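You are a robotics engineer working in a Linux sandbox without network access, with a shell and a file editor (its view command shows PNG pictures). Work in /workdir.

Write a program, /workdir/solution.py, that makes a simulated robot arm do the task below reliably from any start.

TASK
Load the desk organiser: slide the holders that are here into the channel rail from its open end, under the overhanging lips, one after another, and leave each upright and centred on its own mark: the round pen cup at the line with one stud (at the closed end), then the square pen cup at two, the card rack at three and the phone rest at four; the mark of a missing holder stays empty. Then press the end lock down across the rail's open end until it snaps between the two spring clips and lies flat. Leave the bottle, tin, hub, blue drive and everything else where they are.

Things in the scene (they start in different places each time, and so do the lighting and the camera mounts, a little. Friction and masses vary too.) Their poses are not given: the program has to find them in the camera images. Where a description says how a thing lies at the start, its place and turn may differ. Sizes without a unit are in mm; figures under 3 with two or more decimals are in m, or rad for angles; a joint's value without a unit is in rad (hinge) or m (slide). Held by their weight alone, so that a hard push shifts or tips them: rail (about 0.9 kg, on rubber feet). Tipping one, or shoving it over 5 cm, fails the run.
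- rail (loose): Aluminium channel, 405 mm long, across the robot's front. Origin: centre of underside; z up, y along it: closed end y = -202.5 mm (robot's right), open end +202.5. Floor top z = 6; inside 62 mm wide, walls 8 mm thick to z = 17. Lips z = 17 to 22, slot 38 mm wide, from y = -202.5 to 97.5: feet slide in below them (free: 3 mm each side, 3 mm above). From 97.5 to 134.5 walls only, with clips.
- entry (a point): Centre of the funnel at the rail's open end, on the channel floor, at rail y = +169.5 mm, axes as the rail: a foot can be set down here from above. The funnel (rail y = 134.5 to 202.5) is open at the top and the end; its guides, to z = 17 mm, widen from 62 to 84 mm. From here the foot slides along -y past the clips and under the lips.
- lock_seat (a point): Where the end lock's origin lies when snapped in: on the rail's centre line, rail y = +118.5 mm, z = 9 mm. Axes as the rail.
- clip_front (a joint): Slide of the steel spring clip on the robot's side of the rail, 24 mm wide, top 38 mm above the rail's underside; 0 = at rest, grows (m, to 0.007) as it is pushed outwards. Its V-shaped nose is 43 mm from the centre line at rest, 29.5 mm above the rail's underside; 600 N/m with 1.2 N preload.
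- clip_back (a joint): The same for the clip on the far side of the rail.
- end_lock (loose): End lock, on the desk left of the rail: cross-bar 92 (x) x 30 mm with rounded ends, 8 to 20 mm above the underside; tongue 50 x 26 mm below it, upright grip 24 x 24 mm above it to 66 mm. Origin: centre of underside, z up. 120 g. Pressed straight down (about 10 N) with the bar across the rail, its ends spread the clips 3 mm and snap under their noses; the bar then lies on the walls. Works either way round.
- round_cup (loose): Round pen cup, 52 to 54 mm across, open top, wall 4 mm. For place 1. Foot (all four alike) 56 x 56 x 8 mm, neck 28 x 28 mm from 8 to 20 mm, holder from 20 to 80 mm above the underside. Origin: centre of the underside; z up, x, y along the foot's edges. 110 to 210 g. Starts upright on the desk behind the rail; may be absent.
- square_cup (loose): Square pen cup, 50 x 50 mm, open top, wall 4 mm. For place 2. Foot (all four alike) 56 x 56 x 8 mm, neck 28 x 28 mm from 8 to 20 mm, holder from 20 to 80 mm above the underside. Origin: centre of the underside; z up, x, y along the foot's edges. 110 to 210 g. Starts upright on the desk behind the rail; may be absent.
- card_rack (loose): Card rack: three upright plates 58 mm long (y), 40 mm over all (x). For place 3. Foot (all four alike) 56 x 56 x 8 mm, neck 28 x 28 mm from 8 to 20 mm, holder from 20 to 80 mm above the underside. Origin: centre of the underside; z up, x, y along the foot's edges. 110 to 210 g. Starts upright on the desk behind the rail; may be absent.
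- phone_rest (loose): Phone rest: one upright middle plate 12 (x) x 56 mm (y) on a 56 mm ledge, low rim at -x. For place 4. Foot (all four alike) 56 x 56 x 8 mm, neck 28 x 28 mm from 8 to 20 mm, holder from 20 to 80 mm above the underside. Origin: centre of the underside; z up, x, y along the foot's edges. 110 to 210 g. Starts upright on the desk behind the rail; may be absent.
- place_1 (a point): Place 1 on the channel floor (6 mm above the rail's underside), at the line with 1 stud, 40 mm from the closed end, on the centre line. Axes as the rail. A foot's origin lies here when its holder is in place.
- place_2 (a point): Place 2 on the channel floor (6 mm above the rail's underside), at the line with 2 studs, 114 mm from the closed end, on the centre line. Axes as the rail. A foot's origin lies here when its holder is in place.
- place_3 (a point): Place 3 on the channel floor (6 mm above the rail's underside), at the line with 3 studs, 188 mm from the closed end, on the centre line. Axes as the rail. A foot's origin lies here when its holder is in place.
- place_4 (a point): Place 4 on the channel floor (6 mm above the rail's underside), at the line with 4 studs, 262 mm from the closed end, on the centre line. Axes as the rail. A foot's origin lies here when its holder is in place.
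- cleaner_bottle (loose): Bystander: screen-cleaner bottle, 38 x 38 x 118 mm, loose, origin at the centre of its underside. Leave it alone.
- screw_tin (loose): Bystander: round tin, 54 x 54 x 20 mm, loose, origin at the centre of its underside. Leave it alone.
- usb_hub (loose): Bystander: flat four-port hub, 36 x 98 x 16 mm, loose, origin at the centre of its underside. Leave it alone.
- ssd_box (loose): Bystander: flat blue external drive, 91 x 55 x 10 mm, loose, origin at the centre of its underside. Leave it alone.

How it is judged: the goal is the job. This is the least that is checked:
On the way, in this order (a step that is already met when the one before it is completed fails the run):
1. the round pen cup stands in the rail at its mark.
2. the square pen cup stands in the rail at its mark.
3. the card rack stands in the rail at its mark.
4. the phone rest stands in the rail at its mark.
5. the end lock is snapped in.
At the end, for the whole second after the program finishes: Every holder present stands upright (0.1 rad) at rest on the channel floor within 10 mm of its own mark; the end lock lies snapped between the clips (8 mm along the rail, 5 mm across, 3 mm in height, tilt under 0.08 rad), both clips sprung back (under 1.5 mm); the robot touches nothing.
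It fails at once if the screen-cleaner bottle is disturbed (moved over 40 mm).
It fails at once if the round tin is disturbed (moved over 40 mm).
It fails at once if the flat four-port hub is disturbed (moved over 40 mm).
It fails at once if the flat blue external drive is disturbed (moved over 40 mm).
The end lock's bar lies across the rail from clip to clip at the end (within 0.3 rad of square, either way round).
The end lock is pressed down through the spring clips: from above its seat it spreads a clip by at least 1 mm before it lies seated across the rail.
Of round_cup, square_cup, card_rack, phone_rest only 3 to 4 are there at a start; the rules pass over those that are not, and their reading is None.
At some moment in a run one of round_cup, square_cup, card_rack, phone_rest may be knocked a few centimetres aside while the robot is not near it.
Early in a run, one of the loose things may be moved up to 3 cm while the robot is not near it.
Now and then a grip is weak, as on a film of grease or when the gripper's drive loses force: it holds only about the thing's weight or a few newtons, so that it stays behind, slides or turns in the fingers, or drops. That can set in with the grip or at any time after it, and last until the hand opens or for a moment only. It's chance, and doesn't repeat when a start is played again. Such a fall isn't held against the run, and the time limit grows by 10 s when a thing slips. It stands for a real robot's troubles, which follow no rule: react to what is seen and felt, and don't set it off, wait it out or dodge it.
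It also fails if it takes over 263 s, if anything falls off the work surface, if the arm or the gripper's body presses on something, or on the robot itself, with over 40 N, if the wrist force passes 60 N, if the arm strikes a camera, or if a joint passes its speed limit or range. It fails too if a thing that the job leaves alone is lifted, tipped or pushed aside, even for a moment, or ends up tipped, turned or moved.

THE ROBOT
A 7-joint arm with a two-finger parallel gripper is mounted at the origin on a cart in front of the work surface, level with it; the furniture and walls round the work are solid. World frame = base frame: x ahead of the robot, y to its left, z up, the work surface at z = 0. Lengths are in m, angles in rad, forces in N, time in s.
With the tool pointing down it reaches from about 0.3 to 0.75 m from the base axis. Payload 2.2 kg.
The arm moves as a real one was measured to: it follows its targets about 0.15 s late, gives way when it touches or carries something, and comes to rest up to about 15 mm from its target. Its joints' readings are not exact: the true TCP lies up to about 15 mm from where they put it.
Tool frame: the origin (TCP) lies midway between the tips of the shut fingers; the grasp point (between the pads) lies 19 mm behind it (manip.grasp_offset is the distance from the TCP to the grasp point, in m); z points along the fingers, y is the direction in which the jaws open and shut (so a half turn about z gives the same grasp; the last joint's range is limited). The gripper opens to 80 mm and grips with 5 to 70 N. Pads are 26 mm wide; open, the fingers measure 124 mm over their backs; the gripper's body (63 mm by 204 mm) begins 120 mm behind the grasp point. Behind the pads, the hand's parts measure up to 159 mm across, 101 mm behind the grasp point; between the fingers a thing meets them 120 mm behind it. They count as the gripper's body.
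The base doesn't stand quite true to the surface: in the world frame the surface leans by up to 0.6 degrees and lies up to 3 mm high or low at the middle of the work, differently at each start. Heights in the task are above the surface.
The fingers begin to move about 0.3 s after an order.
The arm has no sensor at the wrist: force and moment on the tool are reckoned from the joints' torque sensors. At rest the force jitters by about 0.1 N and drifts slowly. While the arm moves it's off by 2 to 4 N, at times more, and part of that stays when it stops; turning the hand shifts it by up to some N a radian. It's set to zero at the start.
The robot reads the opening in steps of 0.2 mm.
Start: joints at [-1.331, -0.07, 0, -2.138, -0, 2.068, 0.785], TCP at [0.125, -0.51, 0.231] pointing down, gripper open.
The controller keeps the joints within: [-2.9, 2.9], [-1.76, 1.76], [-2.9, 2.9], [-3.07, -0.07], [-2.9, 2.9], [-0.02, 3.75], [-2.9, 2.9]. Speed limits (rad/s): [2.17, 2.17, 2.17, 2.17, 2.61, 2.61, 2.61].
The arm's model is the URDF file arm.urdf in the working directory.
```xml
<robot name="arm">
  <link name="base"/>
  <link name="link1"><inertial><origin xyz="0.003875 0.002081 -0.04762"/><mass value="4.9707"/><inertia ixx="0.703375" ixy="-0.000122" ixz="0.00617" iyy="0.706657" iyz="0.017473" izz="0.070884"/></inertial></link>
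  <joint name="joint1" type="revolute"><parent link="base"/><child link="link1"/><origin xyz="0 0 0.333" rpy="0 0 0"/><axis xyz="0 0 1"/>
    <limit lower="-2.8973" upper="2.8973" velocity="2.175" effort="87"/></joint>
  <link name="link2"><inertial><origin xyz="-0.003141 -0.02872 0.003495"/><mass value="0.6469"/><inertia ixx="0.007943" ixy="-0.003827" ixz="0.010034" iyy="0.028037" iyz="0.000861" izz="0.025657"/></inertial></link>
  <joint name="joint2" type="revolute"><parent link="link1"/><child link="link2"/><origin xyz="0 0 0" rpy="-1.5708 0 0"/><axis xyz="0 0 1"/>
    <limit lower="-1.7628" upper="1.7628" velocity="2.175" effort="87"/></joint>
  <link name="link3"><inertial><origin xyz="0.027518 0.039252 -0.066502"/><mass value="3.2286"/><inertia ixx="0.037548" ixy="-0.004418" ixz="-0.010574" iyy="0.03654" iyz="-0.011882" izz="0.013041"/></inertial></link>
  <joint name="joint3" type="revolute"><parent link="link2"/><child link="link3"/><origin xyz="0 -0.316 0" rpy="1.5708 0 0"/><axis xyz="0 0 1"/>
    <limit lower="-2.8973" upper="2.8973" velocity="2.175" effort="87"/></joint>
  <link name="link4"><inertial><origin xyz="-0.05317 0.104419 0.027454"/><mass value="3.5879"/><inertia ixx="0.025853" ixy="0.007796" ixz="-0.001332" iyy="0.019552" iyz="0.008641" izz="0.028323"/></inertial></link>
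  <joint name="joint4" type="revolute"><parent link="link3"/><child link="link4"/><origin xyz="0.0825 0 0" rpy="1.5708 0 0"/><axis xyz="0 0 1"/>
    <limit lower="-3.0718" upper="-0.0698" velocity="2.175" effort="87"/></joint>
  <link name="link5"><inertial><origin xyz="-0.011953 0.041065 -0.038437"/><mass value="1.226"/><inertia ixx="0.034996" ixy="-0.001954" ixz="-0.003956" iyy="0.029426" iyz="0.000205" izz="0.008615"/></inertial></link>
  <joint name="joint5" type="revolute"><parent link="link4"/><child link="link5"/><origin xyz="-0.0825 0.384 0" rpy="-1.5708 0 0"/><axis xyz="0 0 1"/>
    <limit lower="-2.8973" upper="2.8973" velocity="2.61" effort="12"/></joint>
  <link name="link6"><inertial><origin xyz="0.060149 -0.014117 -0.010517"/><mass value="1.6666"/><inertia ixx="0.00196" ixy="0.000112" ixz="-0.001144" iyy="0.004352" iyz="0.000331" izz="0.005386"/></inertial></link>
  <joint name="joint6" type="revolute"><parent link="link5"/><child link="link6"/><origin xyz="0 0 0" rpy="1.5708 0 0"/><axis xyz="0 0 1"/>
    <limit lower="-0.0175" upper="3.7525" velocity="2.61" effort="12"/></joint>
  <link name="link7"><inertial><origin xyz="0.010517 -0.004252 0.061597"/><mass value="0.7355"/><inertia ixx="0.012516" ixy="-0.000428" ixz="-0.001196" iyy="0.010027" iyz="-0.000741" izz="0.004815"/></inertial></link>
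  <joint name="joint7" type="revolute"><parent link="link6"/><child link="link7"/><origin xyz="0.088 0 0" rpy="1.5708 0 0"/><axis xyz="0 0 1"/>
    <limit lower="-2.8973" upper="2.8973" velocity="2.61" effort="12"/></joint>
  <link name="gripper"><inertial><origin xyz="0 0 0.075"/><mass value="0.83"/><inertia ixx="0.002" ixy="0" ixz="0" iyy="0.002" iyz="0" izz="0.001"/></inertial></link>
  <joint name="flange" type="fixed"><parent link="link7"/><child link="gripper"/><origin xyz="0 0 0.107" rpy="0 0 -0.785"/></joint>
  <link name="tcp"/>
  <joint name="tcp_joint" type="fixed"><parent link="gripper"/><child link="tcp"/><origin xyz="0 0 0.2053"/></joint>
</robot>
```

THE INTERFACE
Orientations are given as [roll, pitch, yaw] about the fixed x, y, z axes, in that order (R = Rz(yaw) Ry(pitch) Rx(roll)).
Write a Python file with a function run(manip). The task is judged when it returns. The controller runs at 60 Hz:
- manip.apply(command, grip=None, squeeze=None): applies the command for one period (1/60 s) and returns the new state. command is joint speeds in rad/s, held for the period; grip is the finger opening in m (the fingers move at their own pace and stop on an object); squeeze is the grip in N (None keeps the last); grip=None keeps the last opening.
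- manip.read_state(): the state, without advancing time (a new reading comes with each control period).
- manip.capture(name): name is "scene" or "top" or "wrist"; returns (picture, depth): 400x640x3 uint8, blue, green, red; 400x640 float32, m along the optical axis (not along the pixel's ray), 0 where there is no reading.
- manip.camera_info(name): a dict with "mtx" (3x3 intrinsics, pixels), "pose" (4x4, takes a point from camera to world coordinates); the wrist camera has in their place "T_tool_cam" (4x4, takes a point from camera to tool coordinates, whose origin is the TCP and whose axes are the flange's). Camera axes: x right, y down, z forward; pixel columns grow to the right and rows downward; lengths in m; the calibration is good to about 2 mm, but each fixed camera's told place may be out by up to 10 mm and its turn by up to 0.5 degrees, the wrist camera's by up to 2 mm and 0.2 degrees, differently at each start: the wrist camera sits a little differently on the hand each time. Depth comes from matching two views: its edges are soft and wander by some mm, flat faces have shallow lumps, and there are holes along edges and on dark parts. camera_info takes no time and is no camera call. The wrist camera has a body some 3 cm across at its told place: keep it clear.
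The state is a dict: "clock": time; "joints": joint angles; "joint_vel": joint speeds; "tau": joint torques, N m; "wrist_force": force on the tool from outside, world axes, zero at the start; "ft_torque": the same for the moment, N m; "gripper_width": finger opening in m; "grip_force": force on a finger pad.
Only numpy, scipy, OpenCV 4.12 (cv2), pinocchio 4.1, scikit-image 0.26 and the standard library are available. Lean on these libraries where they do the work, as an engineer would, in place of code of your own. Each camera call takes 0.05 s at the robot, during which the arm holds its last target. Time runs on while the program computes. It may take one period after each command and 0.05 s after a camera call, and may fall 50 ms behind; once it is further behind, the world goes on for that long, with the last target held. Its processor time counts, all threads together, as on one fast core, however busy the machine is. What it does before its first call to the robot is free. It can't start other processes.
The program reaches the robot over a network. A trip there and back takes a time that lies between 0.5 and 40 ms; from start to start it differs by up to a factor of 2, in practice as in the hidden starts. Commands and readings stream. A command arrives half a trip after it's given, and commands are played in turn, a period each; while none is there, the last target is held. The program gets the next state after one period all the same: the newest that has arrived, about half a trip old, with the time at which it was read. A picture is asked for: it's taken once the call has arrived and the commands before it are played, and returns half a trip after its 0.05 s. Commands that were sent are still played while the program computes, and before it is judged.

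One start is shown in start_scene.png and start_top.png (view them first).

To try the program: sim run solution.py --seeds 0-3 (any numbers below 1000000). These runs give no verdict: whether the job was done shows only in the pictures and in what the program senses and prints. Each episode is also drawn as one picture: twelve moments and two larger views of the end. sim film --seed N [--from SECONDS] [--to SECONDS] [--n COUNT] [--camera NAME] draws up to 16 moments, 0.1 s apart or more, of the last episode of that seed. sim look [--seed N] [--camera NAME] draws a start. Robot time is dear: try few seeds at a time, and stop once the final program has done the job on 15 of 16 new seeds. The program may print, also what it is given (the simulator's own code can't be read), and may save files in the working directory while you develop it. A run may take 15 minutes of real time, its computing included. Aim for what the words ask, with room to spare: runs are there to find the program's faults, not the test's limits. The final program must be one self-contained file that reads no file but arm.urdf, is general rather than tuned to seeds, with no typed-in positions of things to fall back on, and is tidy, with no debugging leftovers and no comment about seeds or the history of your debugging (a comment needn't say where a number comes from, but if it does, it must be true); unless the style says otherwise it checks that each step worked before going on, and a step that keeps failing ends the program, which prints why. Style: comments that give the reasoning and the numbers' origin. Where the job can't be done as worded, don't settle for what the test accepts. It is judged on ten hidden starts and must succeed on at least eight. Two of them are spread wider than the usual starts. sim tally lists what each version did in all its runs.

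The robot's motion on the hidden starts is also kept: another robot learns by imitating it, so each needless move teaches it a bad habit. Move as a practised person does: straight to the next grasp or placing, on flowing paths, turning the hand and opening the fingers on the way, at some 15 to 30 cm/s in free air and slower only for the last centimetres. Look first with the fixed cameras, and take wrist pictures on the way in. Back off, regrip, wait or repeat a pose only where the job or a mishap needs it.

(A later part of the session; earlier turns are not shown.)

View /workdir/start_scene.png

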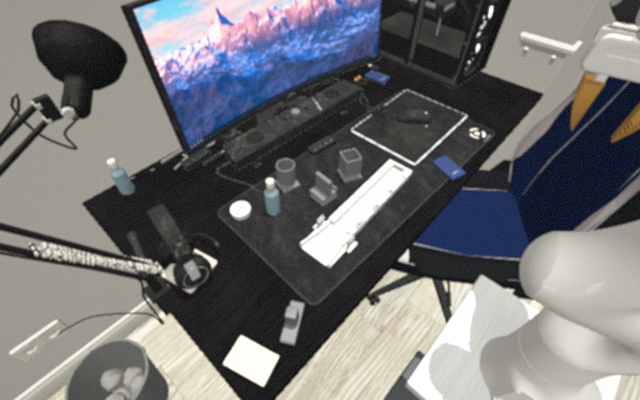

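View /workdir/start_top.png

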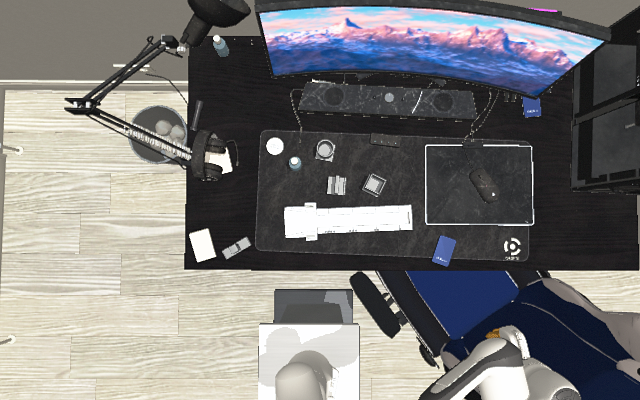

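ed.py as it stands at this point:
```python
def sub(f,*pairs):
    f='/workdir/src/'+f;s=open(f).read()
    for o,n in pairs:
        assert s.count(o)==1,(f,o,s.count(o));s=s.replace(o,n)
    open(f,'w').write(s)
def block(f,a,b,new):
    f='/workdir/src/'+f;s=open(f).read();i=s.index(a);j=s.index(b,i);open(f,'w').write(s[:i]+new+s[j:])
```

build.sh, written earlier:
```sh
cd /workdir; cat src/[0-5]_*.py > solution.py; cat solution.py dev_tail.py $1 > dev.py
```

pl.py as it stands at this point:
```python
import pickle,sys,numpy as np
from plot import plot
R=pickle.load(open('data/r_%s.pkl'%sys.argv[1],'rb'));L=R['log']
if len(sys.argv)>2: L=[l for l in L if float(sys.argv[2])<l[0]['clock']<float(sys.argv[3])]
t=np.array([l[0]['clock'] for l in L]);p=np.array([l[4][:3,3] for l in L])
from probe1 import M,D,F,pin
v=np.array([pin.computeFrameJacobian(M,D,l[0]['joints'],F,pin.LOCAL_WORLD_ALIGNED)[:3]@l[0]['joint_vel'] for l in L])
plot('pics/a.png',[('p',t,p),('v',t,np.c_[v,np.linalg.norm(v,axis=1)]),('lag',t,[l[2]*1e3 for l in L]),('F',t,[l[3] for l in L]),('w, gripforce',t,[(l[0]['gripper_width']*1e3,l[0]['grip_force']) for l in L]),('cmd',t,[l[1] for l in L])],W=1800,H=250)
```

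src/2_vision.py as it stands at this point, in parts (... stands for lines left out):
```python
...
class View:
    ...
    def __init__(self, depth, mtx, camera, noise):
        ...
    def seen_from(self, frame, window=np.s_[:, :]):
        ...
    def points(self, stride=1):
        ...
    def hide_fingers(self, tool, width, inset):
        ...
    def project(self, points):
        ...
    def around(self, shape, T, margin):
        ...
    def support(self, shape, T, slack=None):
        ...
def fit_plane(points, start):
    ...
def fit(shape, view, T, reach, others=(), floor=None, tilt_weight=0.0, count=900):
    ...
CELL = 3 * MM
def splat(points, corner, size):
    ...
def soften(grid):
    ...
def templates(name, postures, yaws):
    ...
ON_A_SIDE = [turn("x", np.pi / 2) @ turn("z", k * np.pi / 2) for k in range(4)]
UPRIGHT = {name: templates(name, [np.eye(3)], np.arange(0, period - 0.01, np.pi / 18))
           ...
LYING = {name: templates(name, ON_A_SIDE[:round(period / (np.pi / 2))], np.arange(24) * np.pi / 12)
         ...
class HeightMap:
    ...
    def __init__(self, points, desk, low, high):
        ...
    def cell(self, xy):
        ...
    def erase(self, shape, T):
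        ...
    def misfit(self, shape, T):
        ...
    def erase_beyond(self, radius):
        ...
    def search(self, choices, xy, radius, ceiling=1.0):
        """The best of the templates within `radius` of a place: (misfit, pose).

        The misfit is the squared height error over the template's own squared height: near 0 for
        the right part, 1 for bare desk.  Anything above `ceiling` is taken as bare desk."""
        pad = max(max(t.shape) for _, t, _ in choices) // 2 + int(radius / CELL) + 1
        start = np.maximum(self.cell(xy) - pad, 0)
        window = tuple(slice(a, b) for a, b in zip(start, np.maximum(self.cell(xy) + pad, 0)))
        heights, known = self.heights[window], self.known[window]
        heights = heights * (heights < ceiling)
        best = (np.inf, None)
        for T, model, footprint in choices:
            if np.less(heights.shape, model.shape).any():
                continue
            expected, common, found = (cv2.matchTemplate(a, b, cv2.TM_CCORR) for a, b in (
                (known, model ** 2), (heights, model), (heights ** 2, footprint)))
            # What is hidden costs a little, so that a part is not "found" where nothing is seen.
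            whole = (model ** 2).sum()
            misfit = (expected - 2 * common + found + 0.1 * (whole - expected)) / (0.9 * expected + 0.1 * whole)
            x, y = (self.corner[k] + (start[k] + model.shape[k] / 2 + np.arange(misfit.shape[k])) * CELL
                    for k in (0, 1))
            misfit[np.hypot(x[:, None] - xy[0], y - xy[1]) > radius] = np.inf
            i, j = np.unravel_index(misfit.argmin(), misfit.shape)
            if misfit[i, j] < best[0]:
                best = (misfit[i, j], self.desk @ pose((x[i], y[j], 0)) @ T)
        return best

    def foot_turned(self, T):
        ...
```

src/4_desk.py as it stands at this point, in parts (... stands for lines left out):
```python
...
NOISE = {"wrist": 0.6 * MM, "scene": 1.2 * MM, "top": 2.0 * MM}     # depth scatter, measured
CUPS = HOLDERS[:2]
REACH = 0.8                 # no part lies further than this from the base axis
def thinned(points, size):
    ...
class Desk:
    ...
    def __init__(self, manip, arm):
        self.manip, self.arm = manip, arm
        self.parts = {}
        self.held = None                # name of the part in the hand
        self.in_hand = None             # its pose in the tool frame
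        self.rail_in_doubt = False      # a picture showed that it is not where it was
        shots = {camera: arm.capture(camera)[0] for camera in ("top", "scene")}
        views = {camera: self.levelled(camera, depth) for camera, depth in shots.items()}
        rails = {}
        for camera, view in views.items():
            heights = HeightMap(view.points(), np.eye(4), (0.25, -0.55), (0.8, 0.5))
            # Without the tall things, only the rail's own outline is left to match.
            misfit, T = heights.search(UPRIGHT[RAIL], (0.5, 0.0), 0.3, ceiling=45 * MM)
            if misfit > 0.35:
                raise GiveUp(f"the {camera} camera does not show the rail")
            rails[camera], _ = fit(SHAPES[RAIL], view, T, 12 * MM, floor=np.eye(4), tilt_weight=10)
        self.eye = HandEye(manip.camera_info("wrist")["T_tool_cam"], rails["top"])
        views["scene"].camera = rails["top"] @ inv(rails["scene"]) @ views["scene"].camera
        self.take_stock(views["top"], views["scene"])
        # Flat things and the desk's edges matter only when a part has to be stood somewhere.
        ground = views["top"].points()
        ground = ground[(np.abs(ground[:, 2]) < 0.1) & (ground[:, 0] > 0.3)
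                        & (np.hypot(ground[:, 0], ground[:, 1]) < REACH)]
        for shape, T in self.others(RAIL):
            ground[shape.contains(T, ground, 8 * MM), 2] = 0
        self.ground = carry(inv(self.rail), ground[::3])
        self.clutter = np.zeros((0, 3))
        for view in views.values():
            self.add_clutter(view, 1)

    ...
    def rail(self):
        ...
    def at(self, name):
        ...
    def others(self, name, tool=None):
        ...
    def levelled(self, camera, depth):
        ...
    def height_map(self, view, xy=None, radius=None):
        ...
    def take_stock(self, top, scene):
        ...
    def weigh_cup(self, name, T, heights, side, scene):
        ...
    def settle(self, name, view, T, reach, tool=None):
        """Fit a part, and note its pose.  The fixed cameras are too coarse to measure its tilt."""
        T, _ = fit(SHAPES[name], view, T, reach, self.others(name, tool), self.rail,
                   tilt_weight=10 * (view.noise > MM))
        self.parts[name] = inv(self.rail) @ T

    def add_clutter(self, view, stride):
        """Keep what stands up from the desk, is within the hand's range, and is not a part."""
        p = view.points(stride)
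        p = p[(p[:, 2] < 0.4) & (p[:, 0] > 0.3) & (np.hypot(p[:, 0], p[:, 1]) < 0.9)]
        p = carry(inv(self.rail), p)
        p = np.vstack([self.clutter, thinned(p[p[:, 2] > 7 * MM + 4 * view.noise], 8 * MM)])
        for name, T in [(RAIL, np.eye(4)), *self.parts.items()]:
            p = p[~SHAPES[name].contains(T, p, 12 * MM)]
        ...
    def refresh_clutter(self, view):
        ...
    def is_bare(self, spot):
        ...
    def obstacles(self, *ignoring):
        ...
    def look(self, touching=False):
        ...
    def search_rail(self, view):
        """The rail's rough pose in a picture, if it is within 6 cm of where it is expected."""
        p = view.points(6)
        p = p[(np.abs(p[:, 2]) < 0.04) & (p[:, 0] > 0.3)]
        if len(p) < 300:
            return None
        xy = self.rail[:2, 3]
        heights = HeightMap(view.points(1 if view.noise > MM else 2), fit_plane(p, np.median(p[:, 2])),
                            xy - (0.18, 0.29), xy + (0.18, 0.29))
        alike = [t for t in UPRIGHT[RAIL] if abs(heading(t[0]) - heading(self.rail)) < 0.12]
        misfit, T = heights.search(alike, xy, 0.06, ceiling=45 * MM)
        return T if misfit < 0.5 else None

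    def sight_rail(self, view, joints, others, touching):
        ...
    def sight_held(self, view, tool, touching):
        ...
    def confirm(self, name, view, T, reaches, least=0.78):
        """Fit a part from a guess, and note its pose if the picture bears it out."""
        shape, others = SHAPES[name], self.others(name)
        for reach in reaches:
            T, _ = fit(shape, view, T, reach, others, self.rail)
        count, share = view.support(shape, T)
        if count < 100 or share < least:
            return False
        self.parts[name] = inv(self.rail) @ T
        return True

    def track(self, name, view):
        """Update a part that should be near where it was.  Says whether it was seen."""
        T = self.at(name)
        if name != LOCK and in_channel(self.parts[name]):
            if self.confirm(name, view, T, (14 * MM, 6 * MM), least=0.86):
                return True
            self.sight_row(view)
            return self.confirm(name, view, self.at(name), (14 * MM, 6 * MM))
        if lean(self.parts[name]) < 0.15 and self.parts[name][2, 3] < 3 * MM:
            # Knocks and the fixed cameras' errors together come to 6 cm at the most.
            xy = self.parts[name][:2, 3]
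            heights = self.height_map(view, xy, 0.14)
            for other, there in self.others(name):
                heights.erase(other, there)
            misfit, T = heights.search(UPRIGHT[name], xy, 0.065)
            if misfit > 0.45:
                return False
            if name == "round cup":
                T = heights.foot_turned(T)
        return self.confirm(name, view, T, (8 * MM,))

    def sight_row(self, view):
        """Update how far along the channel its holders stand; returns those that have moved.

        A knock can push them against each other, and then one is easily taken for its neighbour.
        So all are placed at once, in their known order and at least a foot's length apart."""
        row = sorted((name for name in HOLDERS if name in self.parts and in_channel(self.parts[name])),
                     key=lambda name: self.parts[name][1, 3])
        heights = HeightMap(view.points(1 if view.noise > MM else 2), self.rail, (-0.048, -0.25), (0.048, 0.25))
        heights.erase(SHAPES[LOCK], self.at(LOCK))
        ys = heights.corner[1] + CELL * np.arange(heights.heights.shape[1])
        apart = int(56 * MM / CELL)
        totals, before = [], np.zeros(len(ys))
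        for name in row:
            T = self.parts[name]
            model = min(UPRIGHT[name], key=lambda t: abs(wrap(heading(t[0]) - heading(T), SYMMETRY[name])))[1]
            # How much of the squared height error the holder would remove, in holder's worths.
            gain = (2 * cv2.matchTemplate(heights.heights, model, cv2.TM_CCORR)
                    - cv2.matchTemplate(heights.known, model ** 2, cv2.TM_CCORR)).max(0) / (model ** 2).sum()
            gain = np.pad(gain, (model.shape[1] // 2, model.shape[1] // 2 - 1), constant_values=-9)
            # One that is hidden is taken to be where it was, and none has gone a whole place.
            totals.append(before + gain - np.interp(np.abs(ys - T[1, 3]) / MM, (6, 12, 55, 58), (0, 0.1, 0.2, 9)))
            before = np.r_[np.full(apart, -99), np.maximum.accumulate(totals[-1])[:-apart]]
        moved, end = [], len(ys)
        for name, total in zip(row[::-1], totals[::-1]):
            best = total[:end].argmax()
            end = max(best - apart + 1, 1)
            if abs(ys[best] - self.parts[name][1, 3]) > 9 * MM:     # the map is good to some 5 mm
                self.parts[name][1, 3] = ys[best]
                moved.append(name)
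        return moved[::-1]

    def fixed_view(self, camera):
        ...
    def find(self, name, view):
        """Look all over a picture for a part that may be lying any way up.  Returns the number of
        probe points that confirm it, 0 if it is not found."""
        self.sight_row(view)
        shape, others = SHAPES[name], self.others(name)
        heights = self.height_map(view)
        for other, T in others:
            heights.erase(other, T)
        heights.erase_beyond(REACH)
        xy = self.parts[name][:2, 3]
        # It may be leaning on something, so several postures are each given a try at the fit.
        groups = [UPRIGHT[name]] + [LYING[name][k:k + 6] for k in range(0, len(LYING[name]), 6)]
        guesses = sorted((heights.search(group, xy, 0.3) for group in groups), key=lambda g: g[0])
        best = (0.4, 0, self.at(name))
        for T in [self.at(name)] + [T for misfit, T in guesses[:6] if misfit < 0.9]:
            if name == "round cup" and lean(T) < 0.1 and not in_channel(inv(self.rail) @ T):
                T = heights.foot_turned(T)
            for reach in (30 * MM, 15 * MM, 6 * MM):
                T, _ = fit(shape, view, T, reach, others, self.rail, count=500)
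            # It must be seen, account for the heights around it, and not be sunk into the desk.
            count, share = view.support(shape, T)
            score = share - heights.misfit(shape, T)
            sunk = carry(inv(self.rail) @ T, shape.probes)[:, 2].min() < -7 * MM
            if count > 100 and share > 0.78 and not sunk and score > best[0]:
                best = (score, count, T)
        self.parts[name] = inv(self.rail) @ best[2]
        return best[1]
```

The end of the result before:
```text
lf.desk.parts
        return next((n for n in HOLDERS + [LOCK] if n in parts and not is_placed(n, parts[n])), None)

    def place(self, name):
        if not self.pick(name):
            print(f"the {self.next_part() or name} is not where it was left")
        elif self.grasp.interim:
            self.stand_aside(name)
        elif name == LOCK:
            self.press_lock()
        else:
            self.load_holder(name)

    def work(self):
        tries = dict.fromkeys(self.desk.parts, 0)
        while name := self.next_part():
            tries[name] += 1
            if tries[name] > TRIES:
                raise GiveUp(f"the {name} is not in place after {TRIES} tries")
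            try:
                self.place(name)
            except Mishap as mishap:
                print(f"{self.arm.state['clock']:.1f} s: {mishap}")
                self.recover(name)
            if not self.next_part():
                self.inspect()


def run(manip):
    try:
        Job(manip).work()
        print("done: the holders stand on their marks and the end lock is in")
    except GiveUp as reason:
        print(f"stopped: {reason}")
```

```bash
cd /workdir && cat t6.py t11.py; ls data | head -100; ls pics
```

```bash
cd /workdir && cat > v.py <<'E'
import pickle,sys,cv2,numpy as np
R=pickle.load(open('data/r_%s.pkl'%sys.argv[1],'rb'))
ims=[]
for k in map(int,sys.argv[2:]):
    p=R['pics'][k];im=cv2.imdecode(p['im'],1);cv2.putText(im,'%d %s %.1f'%(k,p['n'],p['s']['clock']),(5,20),0,.7,(0,0,255),2);ims.append(im)
if len(ims)%2: ims.append(ims[0]*0)
cv2.imwrite('pics/a.png',np.vstack([np.hstack(ims[i:i+2]) for i in range(0,len(ims),2)]))
E
python3 v.py 410735817 0 30 31 34 37 39
```

View /workdir/pics/a.png

```text
import pickle,glob,time,sys
exec(open('solution.py').read())
np.set_printoptions(precision=1,suppress=True,linewidth=200)
def show(T): return np.r_[T[:3,3]*1e3,np.degrees(pin.rpy.matrixToRpy(T[:3,:3]))]
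def load(tag):
    R=pickle.load(open('data/r_%s.pkl'%tag,'rb'))
    for p in R['pics']:
        if p['d'].dtype=='u1': p['d']=cv2.imdecode(p['d'],-1).astype('f4')/np.float32(1e4)
    return R
def desk_at(p):
    d=Desk.__new__(Desk);d.parts={k:v.copy() for k,v in p['parts'].items()};d.held=None;d.eye=type('e',(),{'rail':p['rail']})
    v=View(p['d'],p['i']['mtx'],p['cam'],.0006);v.hide_fingers(p['tool'],p['s']['gripper_width'],.004);return d,v
if __name__=='__main__':
  R=load('190810');p0=R['pics'][29]
  for k in (31,32,33,34,36,44,50):
    d,v=desk_at(R['pics'][k]);d.parts={k:v.copy() for k,v in p0['parts'].items()};t=time.time();m=d.sight_row(v);t=time.time()-t
    print(k,m,t,[(n[:2],round(d.parts[n][1,3]*1e3),d.track(n,v),show(d.parts[n])[[0,1,5]]) for n in HOLDERS[:3]])
  d,v=desk_at(R['pics'][31]);print(d.find(LOCK,v),show(d.parts[LOCK]))
from t6 import *
from collections import defaultdict
E=defaultdict(list)
for tag in '944458661 989349656 990679751 31044295 28141457 80723506 67017593'.split():
    R=load(tag);p=[p for p in R['pics'] if 'cam' in p][-1];d,v=desk_at(p);base={k:x.copy() for k,x in d.parts.items()}
    for n in base: d.track(n,v)
    ref={k:x.copy() for k,x in d.parts.items()}
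    for n in HOLDERS:
        if n not in base: continue
        for dy in (0,-8,8,-12,12,-17,17,-30,30):
            d.parts={k:x.copy() for k,x in base.items()};d.parts[n][1,3]+=dy*MM
            ok=[d.track(m,v) for m in base];err=max(abs(d.parts[m][1,3]-ref[m][1,3]) for m in base)*1e3
            E[n,dy].append('%.0f%s'%(err,'' if all(ok) else '!'))
for k in sorted(E): print(k,*E[k])
p1_1799223684625791171.pkl
p1_1799223687434992510.pkl
p2_1799223800914300887.pkl
r_190810.txt
r_205174621.txt
r_218152291.txt
r_226865599.txt
r_242781101.txt
r_254975950.txt
r_266262455.txt
r_269040278.txt
r_28141457.txt
r_287131270.pkl
r_287131270.txt
r_31044295.txt
r_313652127.pkl
r_313652127.txt
r_318960192.pkl
r_318960192.txt
r_320576797.pkl
r_320576797.txt
r_322620140.txt
r_370562953.pkl
r_370562953.txt
r_372105828.pkl
r_372105828.txt
r_378529546.pkl
r_378529546.txt
r_410735817.pkl
r_410735817.txt
r_41166328.txt
r_421284592.pkl
r_421284592.txt
r_421810186.pkl
r_421810186.txt
r_444850542.pkl
r_444850542.txt
r_495085501.txt
r_497870537.pkl
r_497870537.txt
r_551831504.txt
r_561522130.txt
r_561764973.txt
r_567405630.txt
r_6008059.txt
r_633573630.txt
r_67017593.txt
r_673465800.txt
r_80723506.txt
r_940918277.txt
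r_943782416.txt
r_944458661.txt
r_945363317.txt
r_963075687.txt
r_972126975.txt
r_987805619.txt
r_989349656.txt
r_990679751.txt
s_1799223580387104083.pkl
s_1799223580435953298.pkl
s_1799223580493946550.pkl
s_1799223580543339315.pkl
s_1799223586248519876.pkl
s_1799223586369167072.pkl
s_1799223586373515835.pkl
s_1799223586781022267.pkl
s_1799224482985454961.pkl
s_1799224483145549296.pkl
s_1799224483277879701.pkl
s_1799224483441282638.pkl
s_1799224486715785300.pkl
s_1799224486784841749.pkl
s_1799224486848945295.pkl
s_1799224488606690572.pkl
s_1799224490361675097.pkl
s_1799224490547653160.pkl
s_1799224490793484506.pkl
s_1799224493079670111.pkl
s_1799224493665984331.pkl
s_1799224494642103249.pkl
s_1799224495118661200.pkl
s_1799224497189089231.pkl
s_1799224497482686511.pkl
s_1799224499380767738.pkl
s_1799224499398883601.pkl
s_1799224501139274096.pkl
s_1799224501303920564.pkl
s_1799224502831160336.pkl
s_1799224503023815644.pkl
s_1799224504695144859.pkl
s_1799224504963085971.pkl
s_1799224506747793398.pkl
s_1799224506955603996.pkl
s_1799224508195667093.pkl
s_1799224508774832497.pkl
s_1799224510122124831.pkl
s_1799224510244885259.pkl
s_1799224511350225880.pkl
st
a.png
b.png
c.png
film_10_0.png
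film_10_1.png
film_12_2.png
film_46_0.png
film_54_1.png
film_54_2.png
film_54_3.png
film_54_4.png
film_54_5.png
film_54_6.png
film_54_7.png
film_54_8.png
film_62_10.png
film_62_11.png
film_62_12.png
film_62_13.png
film_62_14.png
film_62_15.png
film_62_6.png
film_62_9.png
film_63_9.png
film_69_16.png
film_69_17.png
film_69_18.png
film_69_19.png
film_69_20.png
film_69_21.png
film_77_20.png
film_77_22.png
film_77_23.png
film_77_24.png
film_77_25.png
film_77_26.png
film_77_27.png
film_77_28.png
film_89_29.png
film_89_30.png
film_89_31.png
film_89_32.png
film_89_33.png
film_89_34.png
film_89_35.png
film_89_36.png
film_89_37.png
film_89_38.png
film_89_39.png
film_89_40.png
part_0_16.png
part_1_20.png
part_2_27.png
```

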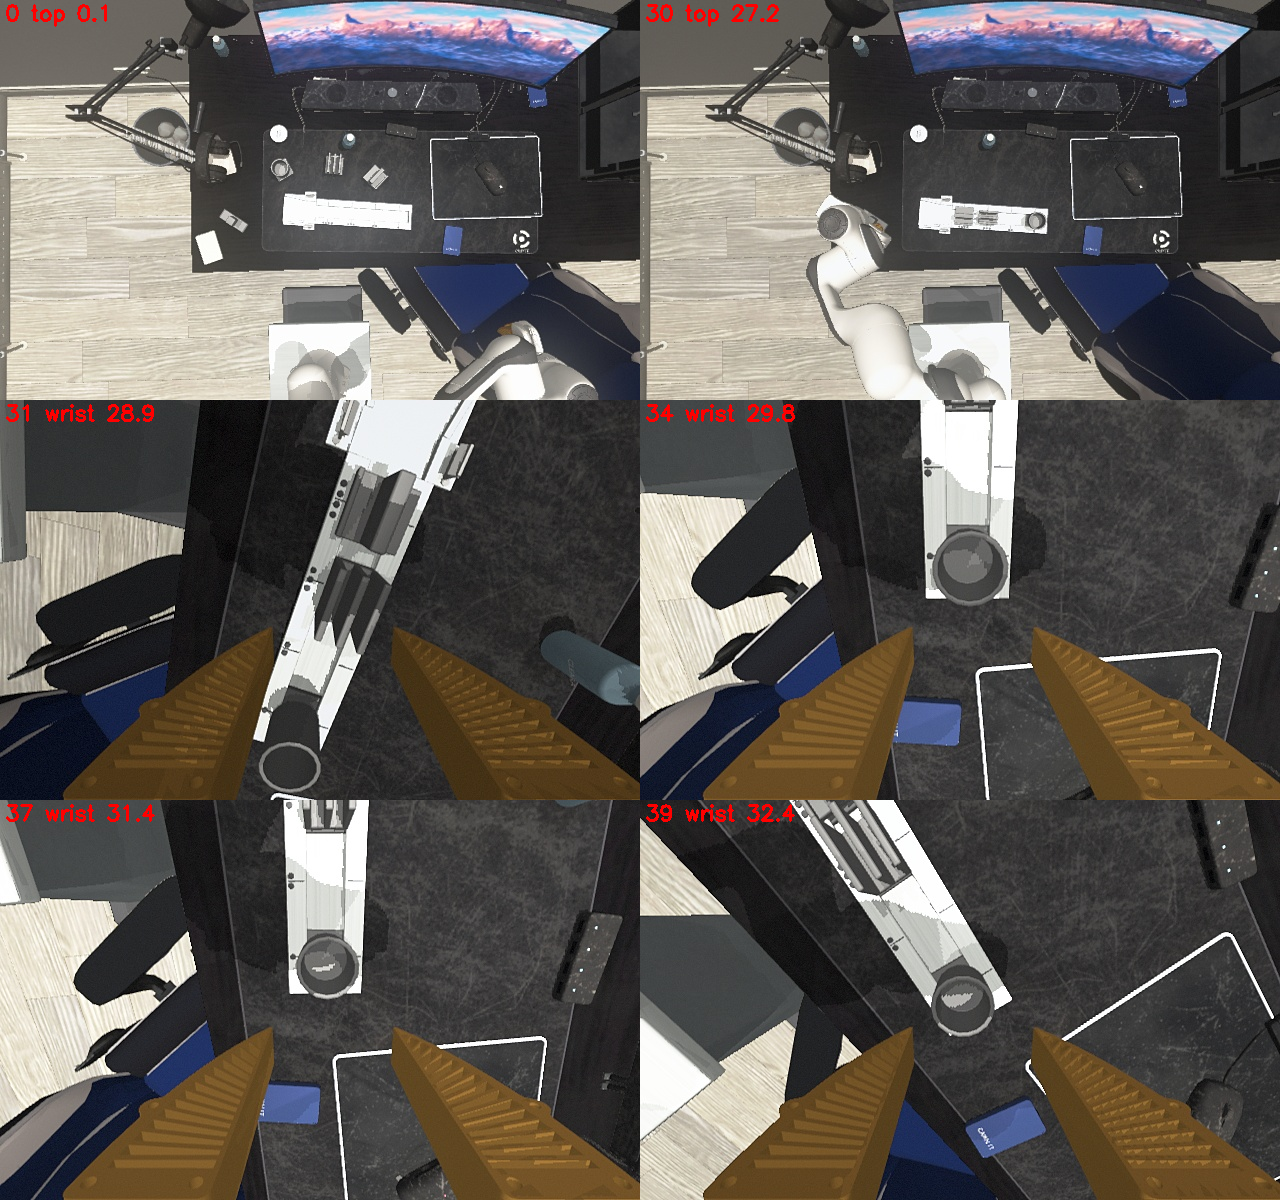

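```bash
cd /workdir && cat > t12.py <<'E'
from t6 import *
import glob
for f in sorted(glob.glob('data/r_*.pkl')):
    tag=f[7:-4];R=load(tag);P=R['pics']
    for k,p in enumerate(P):
        if k<2 or p['n']=='wrist': continue
        prev=[q for q in P[:k] if 'cam' in q][-1];d,_=desk_at(prev)
        d.manip=type('m',(),{'camera_info':staticmethod(lambda n:p['i'])})
        v=d.levelled(p['n'],p['d']);v.usable &= v.seen_from(np.eye(4))[..., 2] < 0.13
        T=d.search_rail(v)
        out=[tag,k,p['n'],'eye',show(d.rail)[[0,1,5]]]
        if T is not None:
            out+=['search',show(T)[[0,1,5]]]
            others=[(SHAPES[n],T@l) for n,l in d.parts.items()]
            T,_=fit(SHAPES[RAIL],v,T,12*MM,others,np.eye(4),tilt_weight=10);out+=['fit',show(T)[[0,1,5]],'%d %.2f'%v.support(SHAPES[RAIL],T)]
        print(*out)
E
python3 t12.py
```

```text
287131270 29 top eye [451.1 -69.6  -6.6]
313652127 40 top eye [452.2 -75.8  -5.3]
318960192 32 top eye [ 470.  -117.7   -2.4]
320576797 37 top eye [433.2 -64.5  -3.3]
370562953 29 top eye [ 466.2 -122.5   -1.2]
372105828 37 top eye [ 438.  -115.2    3.4]
378529546 37 top eye [437.9 -78.5   0. ]
410735817 30 top eye [484.6 -83.7  -5.1] search [484.6 -34.7  -5. ] fit [483.7 -36.9  -5.5] 534 0.77
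410735817 36 scene eye [484.7 -83.7  -5.1] search [487.7 -82.7  -5. ] fit [486.6 -84.2  -4.9] 714 0.95
410735817 50 scene eye [484.9 -83.5  -5. ]
410735817 51 top eye [484.9 -83.5  -5. ]
421284592 31 top eye [ 515.5 -129.5   -6.2] search [ 521.4 -122.5   -5. ] fit [ 522.5 -124.1   -6.3] 531 0.86
421810186 30 top eye [461.6 -47.7  -3.4]
444850542 42 top eye [450.  -65.3  -2.9]
497870537 34 top eye [498.3 -66.9  -4.9] search [483.3 -77.9  -5. ] fit [482.  -84.1  -5.3] 522 0.90
497870537 41 top eye [497.9 -66.7  -4.9] search [482.9 -77.7  -5. ] fit [482.6 -82.8  -5.4] 529 0.89
```

```bash
cd /workdir && grep -h " row " data/r_{287131270,313652127,318960192,320576797,370562953,372105828,378529546,421810186,444850542}.txt | head -20; cat t3.py; python3 - <<'E'
from ed import *
sub('2_vision.py',("""        the right part, 1 for bare desk.  Anything above `ceiling` is taken as bare desk.\"\"\"""","""        the right part, 1 for bare desk.  What stands above `ceiling` hides the part it is on.\"\"\""""),
("""        heights, known = self.heights[window], self.known[window]
        heights = heights * (heights < ceiling)
""","""        # The blur spreads a tall thing's flanks over some three cells.
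        tall = cv2.dilate((self.heights > ceiling).astype(np.float32), np.ones((7, 7), np.uint8))
        heights, known = (self.heights * (1 - tall))[window], (self.known * (1 - tall))[window]
"""))
E
sh build.sh; sed -i 's/        T=d.search_rail(v)/        T=d.search_rail(v);print("   ",round(float(MIS[-1]),2),end=" ")/' t12.py; sed -i '2a MIS=[];_s=HeightMap.search\ndef s2(*a,**k):\n    r=_s(*a,**k);MIS.append(r[0]);return r\nHeightMap.search=s2' t12.py; python3 t12.py
```

```text
26.63   row [] {'ph': 58, 'sq': -89, 'ro': -163}  0ms
34.49   row [] {'ph': 58, 'ca': -15, 'sq': -89, 'ro': -163}  4ms
21.83   row [] {'ca': -15, 'sq': -88}  4ms
29.62   row [] {'ph': 59, 'ca': -15, 'sq': -88}  4ms
34.78   row [] {'ph': 59, 'ca': -15, 'sq': -89, 'ro': -163}  4ms
26.56   row [] {'ph': 59, 'sq': -88, 'ro': -162}  2ms
34.38   row [] {'ph': 59, 'ca': -15, 'sq': -88, 'ro': -163}  4ms
37.10   row [] {'ph': 58, 'ca': -15, 'ro': -163, 'sq': -89}  4ms
27.44   row [] {'ca': -16, 'ro': -163, 'sq': -89}  4ms
6.88   row [] {}  3ms
38.72   row [] {'ph': 58, 'ca': -15, 'ro': -163, 'sq': -88}  0ms
import pickle,glob,time
exec(open('solution.py').read())
np.set_printoptions(precision=0,suppress=True,linewidth=200)
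class M:
    grasp_offset=.0189
    def __init__(s,D): s.D=D
    def read_state(s): return s.D['s']
    def capture(s,n): return s.D[n]
    def camera_info(s,n): return s.D[n+'_i']
o=Desk.weigh_cup;W=[]
def w(s,*a): r=o(s,*a);W.append(r[0]);return r
Desk.weigh_cup=w;ims=[]
for k,f in enumerate(sorted(glob.glob('data/s_*.pkl'))):
    D=pickle.load(open(f,'rb'));W.clear();t=time.process_time()
    try: j=Job(M(D))
    except GiveUp as e: print(k,e);continue
    t=time.process_time()-t;out=[];im=cv2.resize(D['top'][0],None,fx=1.5,fy=1.5);v=j.desk.levelled('top',D['top'][1])
    j.arm.base=np.array([.47,0,.1,1.57,0,0]);j.arm.q=solve_joints(np.array([0,0,0,-2.2,0,2.2,-.8]),to_pose(j.arm.base),10)
    for n in HOLDERS+[LOCK]:
        if n not in j.desk.parts: continue
        T=j.desk.at(n);r,c,_,_=v.project(carry(T,SHAPES[n].probes[:1]*0));cv2.putText(im,n[:2],(int(c[0]*1.5)+10,int(r[0]*1.5)),0,.5,(0,255,255))
        r,c,_,_=v.project(carry(T,np.array([[1,1,0],[1,-1,0],[-1,-1,0],[-1,1,0]])*SHAPES[n].high));cv2.polylines(im,[(np.c_[c,r]*1.5).astype('i4')],True,(0,0,255))
        try:
            g=j.choose_grasp(n,True);pts=j.desk.obstacles(n);room=next((m for m in range(20,-1,-1) if headroom(T@g.local,g.opening,pts,m*MM)>m*MM),-1)
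            out.append('%s y%.0f o%.0f %s p%.2f r%d'%(n[:2],np.degrees(to_coords(T@g.local)[3]),g.opening*1e3,'INTERIM'*int(g.interim),np.pi-lean(T@g.local),room))
        except Mishap as e: out.append('!!!'+str(e))
        if n!=LOCK: j.desk.parts[n]=pose((0,MARK[n],FLOOR))
    print(k,'%.2fs'%t,len(j.desk.clutter),['%.2f'%(a-b) for a,b in zip(W[::2],W[1::2])],out);cv2.putText(im,str(k),(270,170),0,.7,(0,255,0));ims.append(im[150:410,260:700])
while len(ims)%4: ims.append(ims[0]*0)
cv2.imwrite('pics/a.png',np.vstack([np.hstack(ims[i:i+4]) for i in range(0,len(ims),4)]))
    0.2 287131270 29 top eye [451.1 -69.6  -6.6] search [463.1 -65.6  -7.5] fit [461.7 -69.1  -6.8] 528 0.89
    0.23 313652127 40 top eye [452.2 -75.8  -5.3] search [443.2 -80.8  -5. ] fit [441.  -82.8  -4.5] 467 0.91
    0.18 318960192 32 top eye [ 470.  -117.7   -2.4] search [467.  -98.6  -2.5] fit [467.  -96.2  -2.1] 543 0.93
    0.26 320576797 37 top eye [433.2 -64.5  -3.3] search [427.2 -69.5  -2.5] fit [427.4 -70.8  -2.6] 458 0.90
    0.19 370562953 29 top eye [ 466.2 -122.5   -1.2] search [ 457.2 -127.5    0. ] fit [ 456.1 -131.1   -0.6] 520 0.88
    0.24 372105828 37 top eye [ 438.  -115.2    3.4] search [ 435.  -114.2    2.5] fit [ 434.  -119.     2.5] 486 0.92
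    0.25 378529546 37 top eye [437.9 -78.5   0. ] search [434.9 -77.5   0. ] fit [435.4 -77.5  -0.1] 491 0.92
    0.15 410735817 30 top eye [484.6 -83.7  -5.1] search [478.6 -94.7  -5. ] fit [477.5 -96.1  -5.6] 520 0.87
    0.19 410735817 36 scene eye [484.7 -83.7  -5.1] search [484.7 -82.7  -5. ] fit [486.8 -84.5  -4.8] 705 0.95
    0.69 410735817 50 scene eye [484.9 -83.5  -5. ]
    0.73 410735817 51 top eye [484.9 -83.5  -5. ]
    0.18 421284592 31 top eye [ 515.5 -129.5   -6.2] search [ 521.4 -122.5   -5. ] fit [ 522.5 -124.1   -6.3] 531 0.86
    0.22 421810186 30 top eye [461.6 -47.7  -3.4] search [467.6 -43.7  -2.5] fit [468.3 -47.1  -4.4] 530 0.90
    0.26 444850542 42 top eye [450.  -65.3  -2.9] search [453.  -67.3  -2.5] fit [452.8 -70.2  -2.5] 459 0.90
    0.15 497870537 34 top eye [498.3 -66.9  -4.9] search [483.3 -77.9  -5. ] fit [482.  -84.1  -5.3] 522 0.90
    0.15 497870537 41 top eye [497.9 -66.7  -4.9] search [482.9 -77.7  -5. ] fit [482.6 -82.8  -5.4] 529 0.89
```

```bash
cd /workdir && python3 - <<'E'
from ed import *
sub('4_desk.py',
("""                   tilt_weight=10 * (view.noise > MM))
        self.parts[name] = inv(self.rail) @ T
""","""                   tilt_weight=10 * (view.noise > MM))
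        self.note(name, T)

    def note(self, name, T):
        \"\"\"Record a part's pose.  The round cup shows its turn only by its foot, which the rail
        hides; but between the walls a foot cannot be other than square.\"\"\"
        T = inv(self.rail) @ T
        square = T @ pose(rot=turn("z", -wrap(heading(T), np.pi / 2)))
        between_walls = in_channel(square) and T[1, 3] < 145 * MM
        self.parts[name] = square if name == "round cup" and between_walls else T
"""),
("""            return False
        self.parts[name] = inv(self.rail) @ T
        return True""","""            return False
        self.note(name, T)
        return True"""),
("""        self.parts[name] = inv(self.rail) @ best[2]
""","""        self.note(name, best[2])
"""),
("""        totals, before = [], np.zeros(len(ys))
""","""        totals, before = [], np.where(ys < -169 * MM, -99.0, 0.0)   # the end wall stops a foot
"""),
("heading(self.rail)) < 0.12]","heading(self.rail)) < 0.2]"),
("            # Without the tall things, only the rail's own outline is left to match.\n","            # The rail is 38 mm high at the most; what is higher is something else.\n"),
)
E
sh build.sh; python3 t3.py | cut -c1-150; cat > t13.py <<'E'
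from t6 import *
import glob
for f in sorted(glob.glob('data/r_*.pkl')):
    tag=f[7:-4];R=load(tag);P=R['pics']
    for k,p in enumerate(P):
        if k<2 or p['n']!='top': continue
        prev=[q for q in P[:k] if 'cam' in q][-1];d,_=desk_at(prev)
        d.manip=type('m',(),{'camera_info':staticmethod(lambda n:p['i'])})
        d.arm=type('a',(),{'capture':staticmethod(lambda n:(p['d'],)),'tool':prev['tool'],'width':.05})
        t=time.process_time();v=d.fixed_view('top');base={n:T.copy() for n,T in d.parts.items()};m=d.sight_row(v);t=time.process_time()-t
        out=[tag,k,'%.0fms'%(t*1e3),m,{n[:2]:round((T[1,3]-MARK[n])*1e3) for n,T in d.parts.items() if n in MARK and in_channel(T)}]
        for n in base:
          if n in MARK and in_channel(base[n]):
            r=[]
            for dy in (-25,-14,14,25):
                d.parts={a:T.copy() for a,T in base.items()};d.parts[n][1,3]+=dy*MM;d.sight_row(v);r.append(round((d.parts[n][1,3]-MARK[n])*1e3))
            out+=[n[:2],r]
        print(*out)
E
python3 t13.py
```

```text
0 1.56s 3124 ['0.33', '-0.34'] ['ro y119 o79  p0.00 r20', 'sq y119 o76  p0.00 r20', 'ca y129 o66  p0.00 r20', 'ph y25 o38  p0.00 r20', 'en y87 o50  p0
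1 1.55s 2910 ['0.26', '-0.20'] ['ro y34 o79  p0.00 r20', 'sq y80 o76  p0.00 r14', 'ca y87 o66  p0.00 r11', 'ph y84 o38  p0.00 r20', 'en y110 o50  p0.0
2 1.58s 3325 ['-0.46'] ['ro y78 o79  p0.00 r20', 'ca y139 o66  p0.00 r20', 'ph y133 o38  p0.00 r20', 'en y19 o50  p0.25 r20']
3 1.55s 3063 ['-0.41'] ['ro y125 o79  p0.00 r20', 'ca y105 o66  p0.00 r20', 'ph y10 o38  p0.00 r20', 'en y45 o50  p0.25 r14']
4 1.52s 3138 ['-0.31', '0.31'] ['ro y115 o79  p0.00 r18', 'sq y133 o76  p0.00 r20', 'ph y3 o38  p0.00 r20', 'en y74 o50  p0.45 r8']
5 1.50s 3338 ['0.25'] ['sq y75 o76  p0.00 r20', 'ca y9 o66  p0.00 r20', 'ph y121 o38  p0.00 r20', 'en y107 o50  p0.00 r20']
6 1.48s 3020 ['0.17', '-0.36'] ['ro y82 o79  p0.00 r20', 'sq y95 o76  p0.00 r20', 'ca y149 o66  p0.00 r20', 'en y153 o50  p0.00 r20']
7 1.54s 3038 ['-0.30', '0.50'] ['ro y132 o79  p0.00 r20', 'sq y59 o76  p0.00 r20', 'ph y91 o38  p0.00 r20', 'en y74 o50  p0.25 r20']
8 1.46s 3092 ['-0.30'] ['ro y142 o79  p0.00 r20', 'ca y52 o66  p0.00 r20', 'ph y91 o38  p0.00 r20', 'en y108 o50  p0.45 r13']
9 1.55s 2935 ['-0.14', '0.29'] ['ro y117 o79  p0.00 r20', 'sq y124 o76  p0.00 r20', 'ca y162 o66  p0.00 r20', 'ph y50 o38  p0.00 r20', 'en y65 o50 INT
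10 1.48s 3064 ['0.26', '-0.19'] ['ro y112 o79  p0.00 r20', 'sq y86 o76  p0.00 r20', 'ca y41 o66  p0.00 r20', 'ph y6 o38  p0.00 r16', 'en y180 o50  p0.
11 1.51s 3302 ['-0.12', '0.30'] ['ro y79 o79  p0.00 r20', 'sq y140 o76  p0.00 r20', 'ca y67 o66  p0.00 r20', 'ph y138 o38  p0.00 r11', 'en y54 o50  p0
12 1.51s 3244 ['-0.22'] ['ro y83 o79  p0.00 r16', 'ca y117 o66  p0.00 r20', 'ph y27 o38  p0.00 r20', 'en y81 o50  p0.00 r20']
13 1.57s 3116 ['-0.29', '0.25'] ['ro y56 o79  p0.00 r20', 'sq y69 o76  p0.00 r20', 'ca y130 o66  p0.00 r20', 'ph y22 o38  p0.00 r20', 'en y81 o50  p0.
14 1.63s 3020 ['0.20', '-0.37'] ['ro y64 o79  p0.00 r20', 'sq y114 o76  p0.00 r20', 'ca y69 o66  p0.00 r15', 'en y15 o50  p0.25 r20']
15 1.55s 3265 ['-0.37', '0.25'] ['ro y84 o79  p0.00 r20', 'sq y116 o76  p0.00 r20', 'ca y27 o66  p0.00 r20', 'ph y62 o38  p0.00 r20', 'en y195 o50  p0
16 1.57s 3368 ['-0.24', '0.21'] ['ro y129 o79  p0.00 r20', 'sq y78 o76  p0.00 r20', 'ca y154 o66  p0.00 r20', 'ph y62 o38  p0.00 r20', 'en y86 o50  p0
17 1.51s 3013 ['0.27'] ['sq y105 o76  p0.00 r20', 'ca y120 o66  p0.00 r17', 'ph y81 o38  p0.00 r20', 'en y97 o50  p0.00 r20']
18 1.54s 3154 ['0.30'] ['sq y68 o76  p0.00 r20', 'ca y61 o66  p0.00 r20', 'ph y63 o38  p0.00 r20', 'en y138 o50  p0.00 r20']
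19 1.56s 3013 ['-0.45', '0.29'] ['ro y104 o79  p0.00 r20', 'sq y74 o76  p0.00 r20', 'ca y11 o66  p0.00 r20', 'en y47 o50  p0.00 r20']
20 1.55s 3161 ['0.32', '-0.39'] ['ro y48 o79  p0.00 r20', 'sq y88 o76  p0.00 r20', 'ca y168 o66  p0.00 r20', 'ph y45 o38  p0.00 r20', 'en y73 o50  p0.
21 1.56s 2887 ['0.29', '-0.38'] ['ro y98 o79  p0.00 r20', 'sq y75 o76  p0.00 r15', 'ca y10 o66  p0.00 r14', 'ph y16 o38  p0.00 r20', 'en y55 o50  p0.0
22 1.55s 3119 ['0.26', '-0.41'] ['ro y131 o79  p0.00 r20', 'sq y77 o76  p0.00 r20', 'ca y9 o66  p0.00 r20', 'ph y67 o38  p0.00 r20', 'en y89 o50  p0.0
23 1.48s 3082 ['-0.37'] ['ro y112 o79  p0.00 r20', 'ca y104 o66  p0.00 r20', 'ph y17 o38  p0.00 r20', 'en y124 o50  p0.00 r20']
24 1.51s 3200 ['-0.25', '0.33'] ['ro y53 o79  p0.00 r20', 'sq y51 o76  p0.00 r20', 'ca y57 o66  p0.00 r20', 'ph y9 o38  p0.00 r20', 'en y57 o50  p0.00
25 1.54s 3295 ['-0.19', '0.29'] ['ro y58 o79  p0.00 r20', 'sq y68 o76  p0.00 r20', 'ca y7 o66  p0.00 r19', 'ph y116 o38  p0.00 r20', 'en y90 o50  p0.2
26 1.51s 3279 ['-0.46', '0.24'] ['ro y110 o79  p0.00 r20', 'sq y54 o76  p0.00 r20', 'ca y118 o66  p0.00 r20', 'ph y145 o38  p0.00 r20', 'en y9 o50  p0
27 1.53s 2888 ['-0.38', '0.15'] ['ro y99 o79  p0.00 r20', 'sq y53 o76  p0.00 r20', 'ca y146 o66  p0.00 r20', 'ph y140 o38  p0.00 r20', 'en y176 o50  p
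28 1.61s 3129 ['-0.32', '0.21'] ['ro y50 o79  p0.00 r20', 'sq y78 o76  p0.00 r20', 'ca y84 o66  p0.00 r20', 'en y130 o50  p0.45 r20']
29 1.52s 3163 ['0.28', '-0.30'] ['ro y129 o79  p0.00 r20', 'sq y85 o76  p0.00 r20', 'ca y161 o66  p0.00 r20', 'ph y11 o38  p0.00 r20', 'en y180 o50  p
30 1.53s 3166 ['0.26', '-0.23'] ['ro y127 o79  p0.00 r20', 'sq y73 o76  p0.00 r20', 'ca y84 o66  p0.00 r20', 'ph y29 o38  p0.00 r20', 'en y6 o50  p0.0
31 1.58s 2783 ['-0.38', '0.44'] ['ro y79 o79  p0.00 r19', 'sq y52 o76  p0.00 r20', 'ph y49 o38  p0.00 r20', 'en y165 o50  p0.00 r16']
32 1.53s 3196 ['0.17'] ['sq y76 o76  p0.00 r11', 'ca y61 o66  p0.00 r20', 'ph y7 o38  p0.00 r20', 'en y157 o50  p0.00 r20']
33 1.52s 3127 ['0.20', '-0.25'] ['ro y145 o79  p0.00 r20', 'sq y87 o76  p0.00 r20', 'ca y172 o66  p0.00 r20', 'ph y169 o38  p0.00 r20', 'en y44 o50  p
34 1.55s 3118 ['-0.32'] ['ro y127 o79  p0.00 r20', 'ca y173 o66  p0.00 r20', 'ph y137 o38  p0.00 r20', 'en y145 o50  p0.00 r20']
35 1.52s 3072 ['0.31', '-0.29'] ['ro y66 o79  p0.00 r19', 'sq y134 o76  p0.00 r20', 'ca y59 o80  p0.00 r20', 'ph y8 o38  p0.00 r20', 'en y22 o50  p0.0
36 1.58s 3299 ['0.27', '-0.31'] ['ro y65 o79  p0.00 r20', 'sq y95 o76  p0.00 r20', 'ph y164 o38  p0.00 r20', 'en y73 o50  p0.00 r20']
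37 1.53s 2871 ['0.27'] ['sq y79 o76  p0.00 r20', 'ca y97 o66  p0.00 r20', 'ph y97 o38  p0.00 r20', 'en y134 o50  p0.45 r9']
38 1.55s 2932 ['-0.24', '0.20'] ['ro y121 o79  p0.00 r20', 'sq y125 o76  p0.00 r20', 'ca y31 o66  p0.00 r20', 'en y110 o50  p0.00 r20']
39 1.49s 3032 ['-0.33', '0.28'] ['ro y76 o79  p0.00 r20', 'sq y6 o76  p0.00 r20', 'ca y127 o66  p0.00 r19', 'ph y100 o38  p0.00 r20', 'en y149 o50  p0
287131270 29 235ms [] {'ph': -2, 'sq': 0, 'ro': -1} ph [2, 2, 12, 5] sq [1, 1, 4, 4] ro [3, 3, 3, 3]
313652127 40 210ms [] {'ph': -2, 'ca': -1, 'sq': 0, 'ro': 0} ph [-1, -1, 12, 2] ca [-1, -15, 13, 2] sq [1, 1, 1, 1] ro [0, 0, 0, 0]
318960192 32 203ms [] {'ph': 0, 'ca': 0, 'sq': 0} ph [-4, -14, -4, -4] ca [-7, -14, -4, -4] sq [-3, -14, -3, -3]
320576797 37 206ms ['square cup'] {'ph': 0, 'ca': 0, 'sq': -15, 'ro': 0} ph [5, 5, 14, 5] ca [4, 4, 14, 4] sq [-25, -14, -15, -15] ro [0, 0, 3, 3]
370562953 29 216ms [] {'ph': 0, 'sq': 0, 'ro': 0} ph [2, 2, 14, 5] sq [1, 1, 1, 1] ro [0, 0, 0, 0]
372105828 37 218ms [] {'ph': -1, 'ca': 0, 'sq': 0, 'ro': 0} ph [2, 2, 13, 5] ca [2, 2, 4, 2] sq [1, 1, 1, 1] ro [0, 0, 3, 3]
378529546 37 277ms [] {'ph': -1, 'ca': -1, 'ro': -1, 'sq': 0} ph [2, 2, 13, 2] ca [2, 2, 2, 2] ro [0, 0, 0, 0] sq [1, 1, 1, 1]
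410735817 30 205ms ['card rack', 'phone rest'] {'ph': 18, 'ca': 2} ph [-1, 2, 33, 42] ca [13, 2, 2, 7]
410735817 51 174ms ['round cup'] {'ph': 72, 'ca': 38, 'ro': 342} ph [47, 42, 42, 96] ca [13, 24, 52, 63] ro [246, 342, 342, 337]
421284592 31 226ms [] {'ph': -1, 'ca': 0, 'sq': 0} ph [-1, -1, 2, -1] ca [2, 2, 4, 2] sq [-3, -3, 1, 1]
421810186 30 217ms [] {'ca': -1, 'ro': 0, 'sq': 0} ca [-1, -1, 13, 2] ro [0, -3, 0, 0] sq [1, 1, 1, 1]
444850542 42 222ms [] {'ph': -1, 'ca': -1, 'ro': 0, 'sq': 0} ph [2, 2, 13, 5] ca [2, 2, 13, 2] ro [0, 0, 0, 0] sq [1, 1, 4, 1]
497870537 34 212ms [] {'ph': -1, 'ca': -28, 'ro': 0} ph [5, 5, 13, 5] ca [-28, -42, -28, -28] ro [3, 3, 14, 3]
497870537 41 239ms [] {'ph': -1, 'ca': 0, 'ro': 0} ph [2, 2, 13, 5] ca [4, 4, 14, 4] ro [3, 3, 14, 3]
```

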